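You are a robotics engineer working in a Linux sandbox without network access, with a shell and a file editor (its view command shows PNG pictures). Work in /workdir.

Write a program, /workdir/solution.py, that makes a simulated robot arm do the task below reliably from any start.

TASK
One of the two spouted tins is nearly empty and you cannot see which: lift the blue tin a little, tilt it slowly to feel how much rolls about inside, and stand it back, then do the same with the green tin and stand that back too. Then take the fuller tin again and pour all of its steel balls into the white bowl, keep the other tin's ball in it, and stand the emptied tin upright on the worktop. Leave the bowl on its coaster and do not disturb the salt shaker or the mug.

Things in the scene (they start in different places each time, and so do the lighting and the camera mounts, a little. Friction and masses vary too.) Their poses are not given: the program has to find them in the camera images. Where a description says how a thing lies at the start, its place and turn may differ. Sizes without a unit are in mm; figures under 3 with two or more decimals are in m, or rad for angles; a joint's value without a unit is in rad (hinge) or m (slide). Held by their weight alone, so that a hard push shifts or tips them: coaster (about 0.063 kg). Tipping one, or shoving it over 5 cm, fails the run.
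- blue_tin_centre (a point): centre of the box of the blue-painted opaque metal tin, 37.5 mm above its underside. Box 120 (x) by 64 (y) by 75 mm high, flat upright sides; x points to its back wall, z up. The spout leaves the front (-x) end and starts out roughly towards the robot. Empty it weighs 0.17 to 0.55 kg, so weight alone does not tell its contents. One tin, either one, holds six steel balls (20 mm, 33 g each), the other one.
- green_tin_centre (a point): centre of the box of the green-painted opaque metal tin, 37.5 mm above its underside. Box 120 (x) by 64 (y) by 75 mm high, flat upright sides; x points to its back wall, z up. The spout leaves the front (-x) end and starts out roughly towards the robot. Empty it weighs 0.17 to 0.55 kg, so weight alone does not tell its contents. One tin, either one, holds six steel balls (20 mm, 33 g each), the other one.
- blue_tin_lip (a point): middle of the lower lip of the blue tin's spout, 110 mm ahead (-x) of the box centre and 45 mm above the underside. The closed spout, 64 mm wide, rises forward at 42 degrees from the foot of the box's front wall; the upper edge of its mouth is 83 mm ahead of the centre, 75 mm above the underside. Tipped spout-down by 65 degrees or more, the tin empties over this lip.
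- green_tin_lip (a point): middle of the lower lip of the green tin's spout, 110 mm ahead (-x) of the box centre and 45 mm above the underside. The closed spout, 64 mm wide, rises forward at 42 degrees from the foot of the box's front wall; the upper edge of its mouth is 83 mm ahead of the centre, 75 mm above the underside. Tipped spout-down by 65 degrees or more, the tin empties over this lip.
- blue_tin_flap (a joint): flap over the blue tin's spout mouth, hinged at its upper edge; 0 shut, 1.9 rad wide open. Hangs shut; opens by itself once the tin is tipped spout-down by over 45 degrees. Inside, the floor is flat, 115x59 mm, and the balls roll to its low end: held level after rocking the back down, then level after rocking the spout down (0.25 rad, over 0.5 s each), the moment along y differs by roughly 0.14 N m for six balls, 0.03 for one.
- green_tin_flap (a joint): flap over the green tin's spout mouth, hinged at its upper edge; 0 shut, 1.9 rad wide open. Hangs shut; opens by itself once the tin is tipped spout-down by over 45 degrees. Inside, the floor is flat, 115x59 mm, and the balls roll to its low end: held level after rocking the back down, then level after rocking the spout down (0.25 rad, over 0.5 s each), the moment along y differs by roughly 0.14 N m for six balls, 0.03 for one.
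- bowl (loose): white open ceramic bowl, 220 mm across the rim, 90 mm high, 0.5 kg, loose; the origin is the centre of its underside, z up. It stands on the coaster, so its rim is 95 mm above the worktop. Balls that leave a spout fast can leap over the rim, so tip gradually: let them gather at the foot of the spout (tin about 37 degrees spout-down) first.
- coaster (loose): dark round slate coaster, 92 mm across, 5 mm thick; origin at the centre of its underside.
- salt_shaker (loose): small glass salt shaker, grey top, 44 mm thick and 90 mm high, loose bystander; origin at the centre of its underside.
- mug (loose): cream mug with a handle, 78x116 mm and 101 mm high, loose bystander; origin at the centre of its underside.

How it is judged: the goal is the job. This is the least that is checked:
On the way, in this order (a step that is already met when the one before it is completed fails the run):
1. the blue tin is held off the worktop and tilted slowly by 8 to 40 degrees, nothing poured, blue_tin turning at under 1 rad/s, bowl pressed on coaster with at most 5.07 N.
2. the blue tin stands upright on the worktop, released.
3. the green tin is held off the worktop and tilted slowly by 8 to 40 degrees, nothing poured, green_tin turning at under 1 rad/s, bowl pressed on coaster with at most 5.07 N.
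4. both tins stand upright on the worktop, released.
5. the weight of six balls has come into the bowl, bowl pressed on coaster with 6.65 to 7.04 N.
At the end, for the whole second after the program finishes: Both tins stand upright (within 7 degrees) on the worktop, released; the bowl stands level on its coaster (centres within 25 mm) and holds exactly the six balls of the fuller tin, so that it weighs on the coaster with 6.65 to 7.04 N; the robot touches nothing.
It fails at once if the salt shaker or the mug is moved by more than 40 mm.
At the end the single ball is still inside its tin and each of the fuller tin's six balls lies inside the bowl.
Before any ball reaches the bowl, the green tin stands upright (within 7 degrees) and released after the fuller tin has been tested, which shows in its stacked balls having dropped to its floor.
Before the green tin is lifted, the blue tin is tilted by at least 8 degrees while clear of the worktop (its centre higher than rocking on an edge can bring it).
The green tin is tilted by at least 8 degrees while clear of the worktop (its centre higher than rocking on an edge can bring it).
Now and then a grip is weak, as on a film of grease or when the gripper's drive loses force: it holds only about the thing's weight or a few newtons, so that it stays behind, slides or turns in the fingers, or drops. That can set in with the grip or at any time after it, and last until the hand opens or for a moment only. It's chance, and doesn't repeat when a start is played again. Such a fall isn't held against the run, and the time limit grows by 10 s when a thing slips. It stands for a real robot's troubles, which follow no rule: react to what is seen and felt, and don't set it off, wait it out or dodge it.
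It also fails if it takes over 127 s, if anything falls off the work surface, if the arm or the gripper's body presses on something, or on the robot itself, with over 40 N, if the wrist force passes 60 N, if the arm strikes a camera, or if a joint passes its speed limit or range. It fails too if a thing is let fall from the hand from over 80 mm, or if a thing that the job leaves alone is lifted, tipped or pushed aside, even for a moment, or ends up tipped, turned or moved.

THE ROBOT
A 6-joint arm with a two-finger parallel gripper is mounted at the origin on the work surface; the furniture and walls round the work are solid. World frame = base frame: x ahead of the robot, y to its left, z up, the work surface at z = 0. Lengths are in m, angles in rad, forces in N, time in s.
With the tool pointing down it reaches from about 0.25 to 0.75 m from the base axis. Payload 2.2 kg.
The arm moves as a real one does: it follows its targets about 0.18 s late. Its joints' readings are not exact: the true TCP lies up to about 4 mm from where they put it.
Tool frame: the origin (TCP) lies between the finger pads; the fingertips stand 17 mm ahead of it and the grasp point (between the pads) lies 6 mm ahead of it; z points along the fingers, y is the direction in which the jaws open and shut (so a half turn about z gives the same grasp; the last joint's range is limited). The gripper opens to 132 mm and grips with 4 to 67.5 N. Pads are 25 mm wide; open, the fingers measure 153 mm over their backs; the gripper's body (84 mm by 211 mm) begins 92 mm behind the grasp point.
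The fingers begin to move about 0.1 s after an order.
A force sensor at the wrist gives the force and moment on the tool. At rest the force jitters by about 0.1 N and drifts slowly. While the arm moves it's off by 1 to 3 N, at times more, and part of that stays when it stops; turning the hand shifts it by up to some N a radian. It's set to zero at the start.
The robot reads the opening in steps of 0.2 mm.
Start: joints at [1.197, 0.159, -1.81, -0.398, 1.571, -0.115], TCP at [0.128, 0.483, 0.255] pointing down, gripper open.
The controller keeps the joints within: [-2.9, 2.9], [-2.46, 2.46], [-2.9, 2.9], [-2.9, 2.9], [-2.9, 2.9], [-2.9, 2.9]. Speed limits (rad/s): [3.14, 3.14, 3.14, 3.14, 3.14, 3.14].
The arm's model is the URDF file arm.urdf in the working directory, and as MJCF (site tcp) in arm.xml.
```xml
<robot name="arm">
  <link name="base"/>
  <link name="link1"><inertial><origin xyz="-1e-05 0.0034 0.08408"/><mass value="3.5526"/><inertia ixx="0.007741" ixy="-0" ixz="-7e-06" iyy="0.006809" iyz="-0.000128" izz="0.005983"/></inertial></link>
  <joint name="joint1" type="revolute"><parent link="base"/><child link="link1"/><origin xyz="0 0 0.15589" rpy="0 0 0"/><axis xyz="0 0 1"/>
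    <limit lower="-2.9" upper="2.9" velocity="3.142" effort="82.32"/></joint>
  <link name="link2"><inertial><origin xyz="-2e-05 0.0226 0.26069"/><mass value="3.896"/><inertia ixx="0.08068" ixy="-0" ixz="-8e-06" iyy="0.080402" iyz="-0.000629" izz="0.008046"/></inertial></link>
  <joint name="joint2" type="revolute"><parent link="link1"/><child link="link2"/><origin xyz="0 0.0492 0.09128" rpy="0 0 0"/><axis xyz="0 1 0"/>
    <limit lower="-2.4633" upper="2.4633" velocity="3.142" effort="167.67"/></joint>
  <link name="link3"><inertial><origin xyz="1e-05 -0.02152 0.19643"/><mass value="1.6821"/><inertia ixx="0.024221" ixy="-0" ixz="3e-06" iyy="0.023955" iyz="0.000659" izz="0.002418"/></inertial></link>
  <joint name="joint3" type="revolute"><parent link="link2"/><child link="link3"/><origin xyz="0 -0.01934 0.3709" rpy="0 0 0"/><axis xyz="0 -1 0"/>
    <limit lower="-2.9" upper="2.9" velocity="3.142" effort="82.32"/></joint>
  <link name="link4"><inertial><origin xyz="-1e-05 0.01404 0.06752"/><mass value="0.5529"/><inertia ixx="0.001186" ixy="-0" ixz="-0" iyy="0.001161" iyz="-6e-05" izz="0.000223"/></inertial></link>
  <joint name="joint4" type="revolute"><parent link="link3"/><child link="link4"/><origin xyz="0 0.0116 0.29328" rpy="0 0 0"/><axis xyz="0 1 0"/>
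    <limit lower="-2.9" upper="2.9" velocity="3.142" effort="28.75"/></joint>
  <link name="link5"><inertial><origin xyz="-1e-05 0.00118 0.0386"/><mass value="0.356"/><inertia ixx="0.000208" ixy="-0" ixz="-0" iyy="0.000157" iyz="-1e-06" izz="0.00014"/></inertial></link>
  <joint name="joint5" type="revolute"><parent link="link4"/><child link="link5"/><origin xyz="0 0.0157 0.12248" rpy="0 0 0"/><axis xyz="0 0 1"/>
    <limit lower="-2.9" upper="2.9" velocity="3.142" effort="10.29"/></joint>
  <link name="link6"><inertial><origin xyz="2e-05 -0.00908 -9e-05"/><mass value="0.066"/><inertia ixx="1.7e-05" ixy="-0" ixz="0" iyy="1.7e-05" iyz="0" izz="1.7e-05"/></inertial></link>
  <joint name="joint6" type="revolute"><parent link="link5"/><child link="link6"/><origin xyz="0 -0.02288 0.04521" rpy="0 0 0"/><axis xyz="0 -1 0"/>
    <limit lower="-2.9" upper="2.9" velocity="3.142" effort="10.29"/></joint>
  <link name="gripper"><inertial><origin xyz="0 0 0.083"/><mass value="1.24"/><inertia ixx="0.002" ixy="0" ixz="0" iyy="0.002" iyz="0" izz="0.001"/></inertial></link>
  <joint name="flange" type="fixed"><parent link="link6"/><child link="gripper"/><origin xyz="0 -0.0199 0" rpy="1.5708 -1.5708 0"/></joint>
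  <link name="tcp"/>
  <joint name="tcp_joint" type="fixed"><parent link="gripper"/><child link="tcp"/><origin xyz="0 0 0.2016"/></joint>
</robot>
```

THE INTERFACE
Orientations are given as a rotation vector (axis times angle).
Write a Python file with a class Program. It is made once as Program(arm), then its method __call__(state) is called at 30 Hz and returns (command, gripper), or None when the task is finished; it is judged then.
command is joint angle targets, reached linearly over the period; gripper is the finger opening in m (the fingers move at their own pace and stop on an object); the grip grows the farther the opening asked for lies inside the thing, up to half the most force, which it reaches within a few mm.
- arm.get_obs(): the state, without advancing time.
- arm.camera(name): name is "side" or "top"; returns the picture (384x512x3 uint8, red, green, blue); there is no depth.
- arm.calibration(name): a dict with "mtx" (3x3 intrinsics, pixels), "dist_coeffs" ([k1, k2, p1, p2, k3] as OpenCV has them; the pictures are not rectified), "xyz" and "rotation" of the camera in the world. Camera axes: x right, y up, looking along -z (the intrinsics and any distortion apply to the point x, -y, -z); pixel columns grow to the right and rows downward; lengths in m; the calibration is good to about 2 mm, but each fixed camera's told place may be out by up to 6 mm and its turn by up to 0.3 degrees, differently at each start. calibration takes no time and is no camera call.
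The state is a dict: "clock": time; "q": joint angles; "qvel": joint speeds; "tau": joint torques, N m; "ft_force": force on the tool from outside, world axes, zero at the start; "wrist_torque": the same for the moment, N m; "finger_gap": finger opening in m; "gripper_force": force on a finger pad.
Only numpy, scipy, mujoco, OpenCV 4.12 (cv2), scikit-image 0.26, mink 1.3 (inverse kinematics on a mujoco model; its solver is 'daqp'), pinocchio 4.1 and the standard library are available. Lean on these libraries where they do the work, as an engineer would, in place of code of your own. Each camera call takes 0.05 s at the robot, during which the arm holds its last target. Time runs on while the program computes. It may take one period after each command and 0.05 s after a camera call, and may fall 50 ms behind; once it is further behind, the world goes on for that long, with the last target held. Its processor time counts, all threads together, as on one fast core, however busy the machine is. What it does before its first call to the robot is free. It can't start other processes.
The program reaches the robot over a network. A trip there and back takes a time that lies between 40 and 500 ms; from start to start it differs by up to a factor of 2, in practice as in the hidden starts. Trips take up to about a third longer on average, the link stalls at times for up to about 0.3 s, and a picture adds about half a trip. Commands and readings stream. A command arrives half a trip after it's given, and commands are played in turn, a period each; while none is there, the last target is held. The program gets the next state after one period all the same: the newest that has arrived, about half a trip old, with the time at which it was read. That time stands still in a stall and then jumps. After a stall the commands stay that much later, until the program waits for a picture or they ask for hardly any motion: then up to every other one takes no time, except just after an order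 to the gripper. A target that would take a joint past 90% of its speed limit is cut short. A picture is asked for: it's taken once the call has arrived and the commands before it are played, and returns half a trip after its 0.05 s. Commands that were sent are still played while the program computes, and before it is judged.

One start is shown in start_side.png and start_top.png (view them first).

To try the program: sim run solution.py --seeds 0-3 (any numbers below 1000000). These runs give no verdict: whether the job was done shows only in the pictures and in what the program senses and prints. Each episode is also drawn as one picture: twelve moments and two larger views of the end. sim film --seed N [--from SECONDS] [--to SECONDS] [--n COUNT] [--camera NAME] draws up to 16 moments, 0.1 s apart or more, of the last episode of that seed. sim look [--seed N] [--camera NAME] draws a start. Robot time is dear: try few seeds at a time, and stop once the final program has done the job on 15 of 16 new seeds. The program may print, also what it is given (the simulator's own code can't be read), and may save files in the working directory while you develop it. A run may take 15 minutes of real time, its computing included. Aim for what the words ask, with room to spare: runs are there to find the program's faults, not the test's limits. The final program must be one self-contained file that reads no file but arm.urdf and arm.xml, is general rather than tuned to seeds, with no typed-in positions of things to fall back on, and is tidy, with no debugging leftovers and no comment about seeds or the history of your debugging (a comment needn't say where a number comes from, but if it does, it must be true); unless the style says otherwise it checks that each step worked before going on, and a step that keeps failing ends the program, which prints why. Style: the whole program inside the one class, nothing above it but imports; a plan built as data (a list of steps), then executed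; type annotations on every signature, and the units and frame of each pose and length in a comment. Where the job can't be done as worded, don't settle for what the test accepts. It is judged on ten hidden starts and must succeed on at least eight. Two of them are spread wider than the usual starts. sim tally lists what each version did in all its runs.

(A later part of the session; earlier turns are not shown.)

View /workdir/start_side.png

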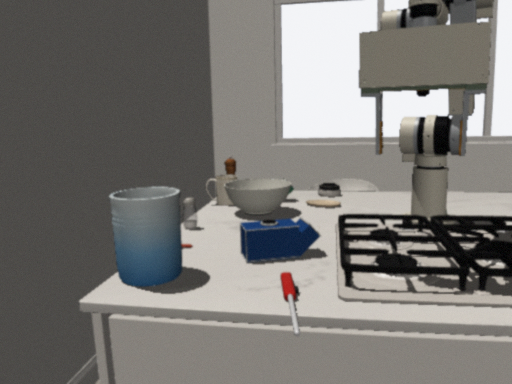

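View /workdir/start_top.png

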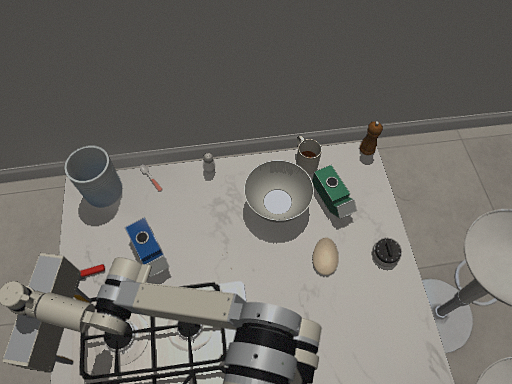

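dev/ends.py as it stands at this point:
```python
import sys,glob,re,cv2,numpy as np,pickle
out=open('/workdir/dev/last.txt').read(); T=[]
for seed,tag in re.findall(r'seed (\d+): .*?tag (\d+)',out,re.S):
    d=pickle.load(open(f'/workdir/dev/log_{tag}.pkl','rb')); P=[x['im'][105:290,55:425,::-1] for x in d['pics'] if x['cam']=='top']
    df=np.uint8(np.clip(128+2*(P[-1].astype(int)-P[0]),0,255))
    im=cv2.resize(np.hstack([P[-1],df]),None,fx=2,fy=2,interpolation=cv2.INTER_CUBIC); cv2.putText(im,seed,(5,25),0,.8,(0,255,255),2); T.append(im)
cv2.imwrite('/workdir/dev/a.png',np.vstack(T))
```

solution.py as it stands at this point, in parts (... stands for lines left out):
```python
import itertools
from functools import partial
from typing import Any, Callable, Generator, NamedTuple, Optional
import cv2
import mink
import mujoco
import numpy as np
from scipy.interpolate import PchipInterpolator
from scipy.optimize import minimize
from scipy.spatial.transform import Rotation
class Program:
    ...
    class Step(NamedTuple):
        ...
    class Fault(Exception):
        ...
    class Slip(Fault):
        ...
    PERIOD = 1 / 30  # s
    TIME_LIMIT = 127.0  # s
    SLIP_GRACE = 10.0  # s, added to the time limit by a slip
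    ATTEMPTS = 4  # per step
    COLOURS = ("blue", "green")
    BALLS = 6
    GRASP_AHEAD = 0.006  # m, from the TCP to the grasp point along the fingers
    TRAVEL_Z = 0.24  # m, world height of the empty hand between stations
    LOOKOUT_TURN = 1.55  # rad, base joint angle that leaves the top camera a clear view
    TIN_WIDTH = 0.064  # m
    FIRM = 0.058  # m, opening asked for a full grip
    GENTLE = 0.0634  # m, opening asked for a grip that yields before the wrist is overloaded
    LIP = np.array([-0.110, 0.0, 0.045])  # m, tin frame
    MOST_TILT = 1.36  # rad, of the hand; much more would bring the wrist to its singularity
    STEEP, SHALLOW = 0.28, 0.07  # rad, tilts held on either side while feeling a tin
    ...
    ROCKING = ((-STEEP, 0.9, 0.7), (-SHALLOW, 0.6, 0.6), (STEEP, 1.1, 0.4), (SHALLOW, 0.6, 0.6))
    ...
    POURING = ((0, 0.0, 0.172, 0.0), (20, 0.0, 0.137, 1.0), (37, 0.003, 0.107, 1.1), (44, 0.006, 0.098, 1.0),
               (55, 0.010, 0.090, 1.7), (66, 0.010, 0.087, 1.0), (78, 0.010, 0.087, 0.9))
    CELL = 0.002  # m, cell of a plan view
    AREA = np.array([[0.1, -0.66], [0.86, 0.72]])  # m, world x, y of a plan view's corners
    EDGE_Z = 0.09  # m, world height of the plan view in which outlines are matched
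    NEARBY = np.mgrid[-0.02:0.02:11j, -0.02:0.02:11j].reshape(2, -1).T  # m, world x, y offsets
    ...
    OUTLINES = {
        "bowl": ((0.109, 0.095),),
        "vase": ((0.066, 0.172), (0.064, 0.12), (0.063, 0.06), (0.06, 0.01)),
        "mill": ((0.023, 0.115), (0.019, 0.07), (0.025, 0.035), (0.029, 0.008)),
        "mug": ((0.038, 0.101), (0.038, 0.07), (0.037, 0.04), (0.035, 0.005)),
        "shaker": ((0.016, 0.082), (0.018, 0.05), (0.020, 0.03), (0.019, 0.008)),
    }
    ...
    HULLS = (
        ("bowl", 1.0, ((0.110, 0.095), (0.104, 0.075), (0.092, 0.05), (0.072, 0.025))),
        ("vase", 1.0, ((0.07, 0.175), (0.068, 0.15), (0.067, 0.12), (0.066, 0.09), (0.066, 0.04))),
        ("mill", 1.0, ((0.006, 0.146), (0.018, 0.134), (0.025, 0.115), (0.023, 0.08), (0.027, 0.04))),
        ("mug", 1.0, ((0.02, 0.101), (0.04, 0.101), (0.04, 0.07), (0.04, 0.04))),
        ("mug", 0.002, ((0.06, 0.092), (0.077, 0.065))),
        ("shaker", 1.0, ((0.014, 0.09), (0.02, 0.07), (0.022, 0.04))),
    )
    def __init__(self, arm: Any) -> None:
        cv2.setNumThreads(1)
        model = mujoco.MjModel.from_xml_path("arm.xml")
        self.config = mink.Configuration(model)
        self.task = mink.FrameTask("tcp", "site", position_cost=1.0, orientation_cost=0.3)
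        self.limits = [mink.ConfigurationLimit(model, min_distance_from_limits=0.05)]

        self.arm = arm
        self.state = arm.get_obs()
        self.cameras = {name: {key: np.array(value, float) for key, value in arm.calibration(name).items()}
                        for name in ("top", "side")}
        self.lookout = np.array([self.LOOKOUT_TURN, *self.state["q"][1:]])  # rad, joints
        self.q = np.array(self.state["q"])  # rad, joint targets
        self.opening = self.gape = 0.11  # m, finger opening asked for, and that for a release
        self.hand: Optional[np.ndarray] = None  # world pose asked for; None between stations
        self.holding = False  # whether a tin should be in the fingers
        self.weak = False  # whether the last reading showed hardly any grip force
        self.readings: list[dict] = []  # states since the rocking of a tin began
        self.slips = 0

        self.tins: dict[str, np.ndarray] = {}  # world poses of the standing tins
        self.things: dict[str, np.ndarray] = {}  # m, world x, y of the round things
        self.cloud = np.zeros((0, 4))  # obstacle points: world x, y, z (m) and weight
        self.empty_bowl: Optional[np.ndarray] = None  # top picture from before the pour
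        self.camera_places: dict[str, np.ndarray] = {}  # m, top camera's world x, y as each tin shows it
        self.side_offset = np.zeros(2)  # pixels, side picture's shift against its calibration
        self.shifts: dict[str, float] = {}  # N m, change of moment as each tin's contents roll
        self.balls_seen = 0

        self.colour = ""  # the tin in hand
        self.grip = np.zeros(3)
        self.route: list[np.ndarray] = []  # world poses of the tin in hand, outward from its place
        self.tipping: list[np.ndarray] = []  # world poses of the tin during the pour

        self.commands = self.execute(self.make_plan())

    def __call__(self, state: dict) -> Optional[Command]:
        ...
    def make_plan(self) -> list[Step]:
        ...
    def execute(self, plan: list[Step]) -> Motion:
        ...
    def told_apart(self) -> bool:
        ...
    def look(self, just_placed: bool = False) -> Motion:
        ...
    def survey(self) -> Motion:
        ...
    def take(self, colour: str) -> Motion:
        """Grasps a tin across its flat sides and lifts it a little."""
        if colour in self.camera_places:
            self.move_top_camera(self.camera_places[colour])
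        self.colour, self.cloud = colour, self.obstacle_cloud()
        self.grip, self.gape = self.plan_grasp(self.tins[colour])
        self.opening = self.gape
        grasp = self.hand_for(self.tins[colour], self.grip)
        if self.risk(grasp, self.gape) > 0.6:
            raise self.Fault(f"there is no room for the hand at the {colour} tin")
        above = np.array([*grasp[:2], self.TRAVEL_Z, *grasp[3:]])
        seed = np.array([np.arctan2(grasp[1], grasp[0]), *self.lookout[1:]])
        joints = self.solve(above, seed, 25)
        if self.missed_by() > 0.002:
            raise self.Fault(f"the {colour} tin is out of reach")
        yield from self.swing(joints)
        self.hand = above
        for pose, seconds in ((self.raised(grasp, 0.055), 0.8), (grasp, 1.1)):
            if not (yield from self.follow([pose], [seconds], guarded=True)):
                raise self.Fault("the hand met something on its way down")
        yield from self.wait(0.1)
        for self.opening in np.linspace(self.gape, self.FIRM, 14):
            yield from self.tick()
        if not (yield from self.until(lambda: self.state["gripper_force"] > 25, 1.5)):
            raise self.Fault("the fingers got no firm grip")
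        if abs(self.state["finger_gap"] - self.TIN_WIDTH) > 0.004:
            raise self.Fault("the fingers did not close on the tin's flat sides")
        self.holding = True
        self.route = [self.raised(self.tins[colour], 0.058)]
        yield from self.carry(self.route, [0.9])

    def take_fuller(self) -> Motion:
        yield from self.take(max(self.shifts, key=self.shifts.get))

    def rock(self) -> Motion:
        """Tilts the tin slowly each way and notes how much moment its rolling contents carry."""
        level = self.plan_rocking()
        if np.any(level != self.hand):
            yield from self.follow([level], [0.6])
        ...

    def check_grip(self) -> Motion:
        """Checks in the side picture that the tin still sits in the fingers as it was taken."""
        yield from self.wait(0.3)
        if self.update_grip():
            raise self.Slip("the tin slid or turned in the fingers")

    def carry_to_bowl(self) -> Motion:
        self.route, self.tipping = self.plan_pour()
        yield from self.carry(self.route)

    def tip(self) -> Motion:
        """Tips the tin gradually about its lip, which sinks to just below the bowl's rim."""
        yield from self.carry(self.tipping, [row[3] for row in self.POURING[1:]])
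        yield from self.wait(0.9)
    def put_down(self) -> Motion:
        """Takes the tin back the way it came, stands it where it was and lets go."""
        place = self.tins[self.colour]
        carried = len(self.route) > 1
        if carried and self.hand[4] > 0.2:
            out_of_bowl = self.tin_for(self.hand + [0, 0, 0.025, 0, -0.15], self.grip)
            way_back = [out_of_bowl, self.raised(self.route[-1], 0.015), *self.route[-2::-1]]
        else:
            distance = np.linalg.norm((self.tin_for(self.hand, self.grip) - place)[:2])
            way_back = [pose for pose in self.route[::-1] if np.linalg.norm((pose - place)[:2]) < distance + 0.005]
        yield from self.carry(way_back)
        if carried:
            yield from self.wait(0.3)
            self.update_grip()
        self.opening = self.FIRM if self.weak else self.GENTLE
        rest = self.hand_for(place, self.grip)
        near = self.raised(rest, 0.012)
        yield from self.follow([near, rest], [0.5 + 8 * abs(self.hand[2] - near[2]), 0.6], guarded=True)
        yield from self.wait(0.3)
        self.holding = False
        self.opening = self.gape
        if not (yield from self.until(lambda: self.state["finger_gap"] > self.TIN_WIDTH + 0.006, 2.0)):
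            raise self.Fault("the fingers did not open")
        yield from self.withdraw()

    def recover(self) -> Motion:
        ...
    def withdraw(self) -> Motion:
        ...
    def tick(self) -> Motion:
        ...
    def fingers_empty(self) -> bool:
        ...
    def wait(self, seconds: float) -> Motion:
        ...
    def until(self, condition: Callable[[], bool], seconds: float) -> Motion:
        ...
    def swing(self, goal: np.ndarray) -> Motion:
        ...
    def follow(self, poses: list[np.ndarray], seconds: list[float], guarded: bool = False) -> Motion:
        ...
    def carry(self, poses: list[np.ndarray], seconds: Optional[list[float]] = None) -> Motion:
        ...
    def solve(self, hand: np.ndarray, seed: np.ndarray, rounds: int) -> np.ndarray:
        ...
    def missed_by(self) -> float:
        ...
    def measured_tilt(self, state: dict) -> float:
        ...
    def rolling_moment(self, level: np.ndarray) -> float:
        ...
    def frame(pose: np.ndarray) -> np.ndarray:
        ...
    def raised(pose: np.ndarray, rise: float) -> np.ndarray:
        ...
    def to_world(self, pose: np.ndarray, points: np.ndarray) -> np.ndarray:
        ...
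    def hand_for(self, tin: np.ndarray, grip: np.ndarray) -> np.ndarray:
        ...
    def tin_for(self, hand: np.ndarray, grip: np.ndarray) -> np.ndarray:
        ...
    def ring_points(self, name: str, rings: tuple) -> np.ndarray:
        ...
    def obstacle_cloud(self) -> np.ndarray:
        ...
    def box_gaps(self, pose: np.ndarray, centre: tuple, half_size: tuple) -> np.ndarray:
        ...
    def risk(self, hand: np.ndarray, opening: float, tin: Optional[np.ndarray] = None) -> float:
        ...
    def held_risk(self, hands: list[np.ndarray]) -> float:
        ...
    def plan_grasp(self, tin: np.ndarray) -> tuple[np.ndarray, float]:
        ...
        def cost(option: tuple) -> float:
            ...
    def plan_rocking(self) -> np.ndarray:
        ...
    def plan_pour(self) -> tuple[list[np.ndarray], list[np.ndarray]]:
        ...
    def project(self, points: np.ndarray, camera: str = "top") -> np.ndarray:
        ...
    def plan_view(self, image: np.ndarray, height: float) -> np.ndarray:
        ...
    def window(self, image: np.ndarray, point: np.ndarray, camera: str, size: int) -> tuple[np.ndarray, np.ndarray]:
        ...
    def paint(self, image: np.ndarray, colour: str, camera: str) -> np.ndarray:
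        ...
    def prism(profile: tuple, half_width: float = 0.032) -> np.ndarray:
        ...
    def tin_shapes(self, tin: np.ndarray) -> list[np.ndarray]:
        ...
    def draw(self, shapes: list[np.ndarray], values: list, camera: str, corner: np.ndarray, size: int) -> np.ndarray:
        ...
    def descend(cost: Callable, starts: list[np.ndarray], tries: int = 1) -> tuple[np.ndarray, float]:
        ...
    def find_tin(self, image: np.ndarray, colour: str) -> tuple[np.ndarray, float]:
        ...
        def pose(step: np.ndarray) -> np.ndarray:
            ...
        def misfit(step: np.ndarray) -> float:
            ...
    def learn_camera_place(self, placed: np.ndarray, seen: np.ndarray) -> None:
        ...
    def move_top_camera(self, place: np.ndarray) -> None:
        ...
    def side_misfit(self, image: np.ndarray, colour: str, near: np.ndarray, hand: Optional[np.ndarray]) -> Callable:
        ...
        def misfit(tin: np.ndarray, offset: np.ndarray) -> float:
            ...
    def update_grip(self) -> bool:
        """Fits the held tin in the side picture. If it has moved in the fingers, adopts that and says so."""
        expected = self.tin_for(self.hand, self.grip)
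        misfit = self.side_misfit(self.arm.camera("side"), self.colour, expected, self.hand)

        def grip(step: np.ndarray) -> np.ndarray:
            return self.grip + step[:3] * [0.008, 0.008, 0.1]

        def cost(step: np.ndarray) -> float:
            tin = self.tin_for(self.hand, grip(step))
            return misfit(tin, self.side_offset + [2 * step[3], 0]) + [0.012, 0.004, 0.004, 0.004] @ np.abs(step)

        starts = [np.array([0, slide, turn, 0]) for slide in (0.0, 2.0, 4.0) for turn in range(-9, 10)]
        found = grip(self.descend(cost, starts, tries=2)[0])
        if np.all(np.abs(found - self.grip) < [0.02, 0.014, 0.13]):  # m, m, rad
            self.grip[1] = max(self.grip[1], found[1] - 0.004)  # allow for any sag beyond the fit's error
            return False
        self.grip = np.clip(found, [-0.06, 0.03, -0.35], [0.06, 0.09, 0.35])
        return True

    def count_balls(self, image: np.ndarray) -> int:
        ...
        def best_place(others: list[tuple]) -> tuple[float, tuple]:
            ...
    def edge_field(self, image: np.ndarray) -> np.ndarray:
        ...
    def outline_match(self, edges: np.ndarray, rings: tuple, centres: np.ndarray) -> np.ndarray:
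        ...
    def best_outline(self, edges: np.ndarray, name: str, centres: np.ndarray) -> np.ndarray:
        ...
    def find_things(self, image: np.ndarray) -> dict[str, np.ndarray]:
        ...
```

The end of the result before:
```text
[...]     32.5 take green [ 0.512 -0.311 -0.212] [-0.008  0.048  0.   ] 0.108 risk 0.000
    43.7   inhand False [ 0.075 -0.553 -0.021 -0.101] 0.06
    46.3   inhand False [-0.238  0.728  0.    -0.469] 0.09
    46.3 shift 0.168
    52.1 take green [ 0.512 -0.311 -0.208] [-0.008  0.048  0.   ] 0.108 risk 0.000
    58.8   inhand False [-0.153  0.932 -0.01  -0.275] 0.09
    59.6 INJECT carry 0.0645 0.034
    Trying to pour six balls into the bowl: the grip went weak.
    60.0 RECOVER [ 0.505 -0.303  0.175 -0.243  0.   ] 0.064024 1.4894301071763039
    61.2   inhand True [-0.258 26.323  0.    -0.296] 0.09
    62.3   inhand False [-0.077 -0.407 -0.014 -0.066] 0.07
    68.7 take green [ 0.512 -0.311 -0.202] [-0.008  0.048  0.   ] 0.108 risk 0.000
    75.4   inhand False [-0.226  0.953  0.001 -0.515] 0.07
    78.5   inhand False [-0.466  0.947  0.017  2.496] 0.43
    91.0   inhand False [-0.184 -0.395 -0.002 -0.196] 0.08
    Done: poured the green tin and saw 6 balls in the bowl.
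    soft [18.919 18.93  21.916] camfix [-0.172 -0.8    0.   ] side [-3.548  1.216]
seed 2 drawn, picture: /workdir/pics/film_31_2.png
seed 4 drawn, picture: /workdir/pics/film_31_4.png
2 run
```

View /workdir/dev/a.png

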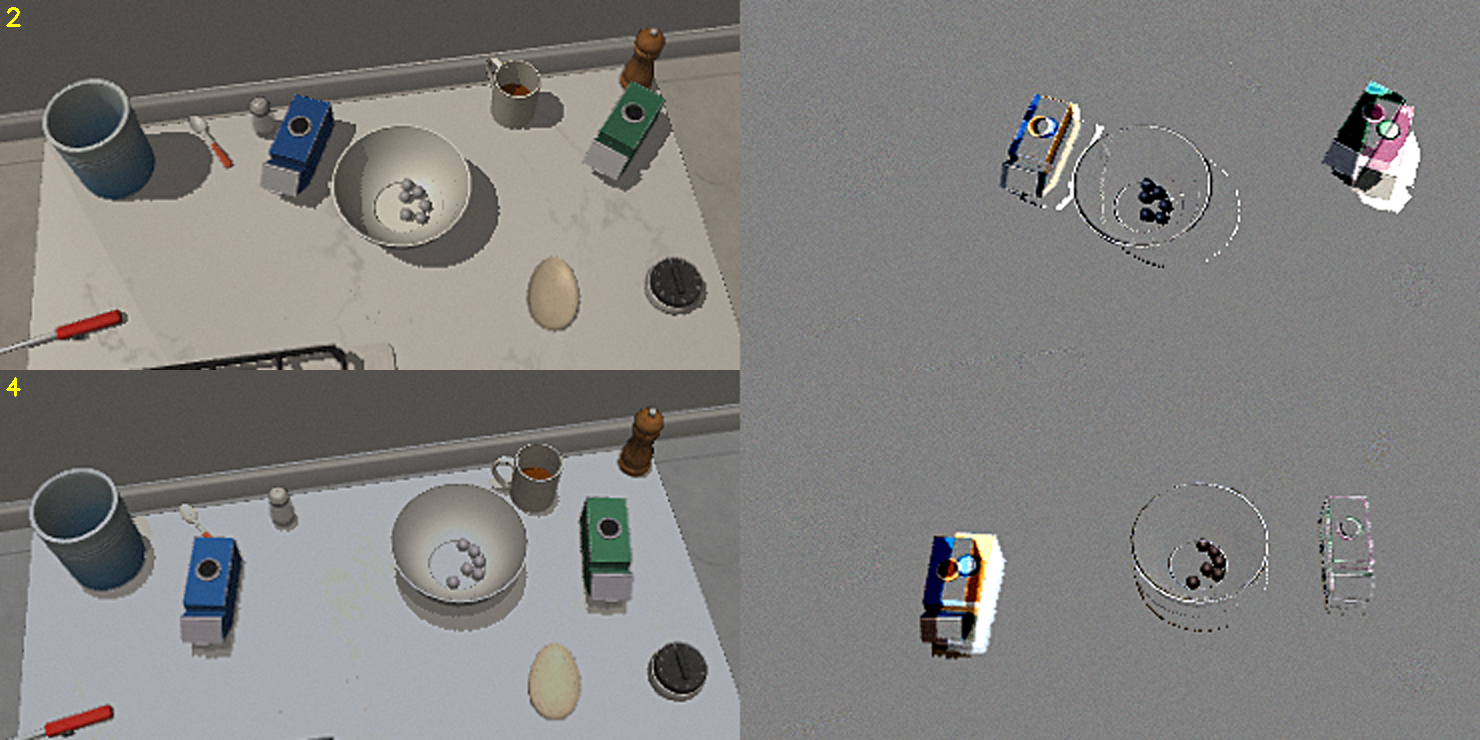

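```bash
cd /workdir; python3 - <<'E'
s=open('solution.py').read()
def rep(a,b):
    global s
    assert s.count(a)==1,(s.count(a),a); s=s.replace(a,b)
rep('''            self.grip[1] = max(self.grip[1], found[1] - 0.004)  # allow for any sag beyond the fit's error
''','''            if abs(expected[4]) < 0.1:  # level: allow for any sag beyond the fit's own error of 4 mm
                self.grip[1] = max(self.grip[1], found[1] - 0.004)
''')
rep("beyond the fit's own error of 4 mm","too large to be the fit's own error")
rep("        self.grip = np.zeros(3)\n","        self.grip = np.zeros(3)  # m, m, rad; tin frame\n")
rep("# the tin in hand\n","# the tin in hand, or last in hand\n")
rep('''        for pose, seconds in ((self.raised(grasp, 0.055), 0.8), (grasp, 1.1)):''','''        for pose, seconds in ((self.raised(grasp, 0.055), 0.8), (grasp, 1.1)):  # world poses''')
rep("self.raised(self.tins[colour], 0.058)]","self.raised(self.tins[colour], self.LIFT)]")
rep("    LIP = np","    LIFT = 0.058  # m, world height of a tin's underside while it is felt\n    LIP = np")
rep('''        place = self.tins[self.colour]
''','''        place = self.tins[self.colour]  # world pose, like all poses below
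''')
rep('''    def carry_to_bowl(self) -> Motion:
''','''    def carry_to_bowl(self) -> Motion:
        """Raises the tin above the rim's height and brings its lip over the bowl."""
''')
rep('''    def take_fuller(self) -> Motion:
''','''    def take_fuller(self) -> Motion:
        """Takes the tin in which more rolled about."""
''')
open('solution.py','w').write(s)
import ast
t=ast.parse(s)
for n in ast.walk(t):
    if isinstance(n,ast.FunctionDef):
        assert n.returns is not None,n.name
        assert all(a.annotation or a.arg=='self' for a in n.args.args),n.name
print([type(n).__name__ for n in t.body],len(s.splitlines()))
E
cat > dev/fin.py <<'E'
import sys,glob,cv2,numpy as np,os
T=[]
for s in sys.argv[1:]:
    im=cv2.imread(max(glob.glob(f'/workdir/pics/film_*_{s}.png'),key=os.path.getmtime))
    e=cv2.resize(im[790:1010,60:500],None,fx=1.8,fy=1.8,interpolation=cv2.INTER_CUBIC); cv2.putText(e,s,(5,25),0,.8,(0,255,255),2)
    f=lambda x:cv2.resize(x,(528,396),interpolation=cv2.INTER_CUBIC)
    T.append(np.hstack([e,f(im[70:190,45:205]),f(im[675+140:675+380,690:1010])]))
cv2.imwrite('/workdir/dev/a.png',np.vstack(T))
E
sim run solution.py --seeds 5000-5003; python3 dev/fin.py 5000 5001 5002 5003
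```

View /workdir/dev/a.png

```text
['Import', 'ImportFrom', 'ImportFrom', 'Import', 'Import', 'Import', 'Import', 'ImportFrom', 'ImportFrom', 'ImportFrom', 'ClassDef'] 753
seed 5000: ran (70.78 s, 1.34 s of it while the program computed)
  peaks (forces smoothed over 0.04 s; joint_speed as a share of its limit): {'wrist_N': 11.92, 'joint_speed': 0.53}
  printed:
    Done: poured the green tin and saw 6 balls in the bowl.
seed 5001: ran (69.68 s, 1.17 s of it while the program computed)
  peaks (forces smoothed over 0.04 s; joint_speed as a share of its limit): {'wrist_N': 5.6, 'joint_speed': 0.55}
  printed:
    Done: poured the blue tin and saw 6 balls in the bowl.
seed 5002: ran (70.68 s, 1.21 s of it while the program computed)
  peaks (forces smoothed over 0.04 s; joint_speed as a share of its limit): {'wrist_N': 7.73, 'joint_speed': 0.54}
  printed:
    Done: poured the blue tin and saw 6 balls in the bowl.
seed 5003: ran (71.88 s, 1.27 s of it while the program computed)
  peaks (forces smoothed over 0.04 s; joint_speed as a share of its limit): {'wrist_N': 8.88, 'joint_speed': 0.53}
  printed:
    Done: poured the green tin and saw 6 balls in the bowl.
seed 5000 drawn, picture: /workdir/pics/film_35_5000.png
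seed 5001 drawn, picture: /workdir/pics/film_35_5001.png
seed 5002 drawn, picture: /workdir/pics/film_35_5002.png
seed 5003 drawn, picture: /workdir/pics/film_35_5003.png
4 run
```

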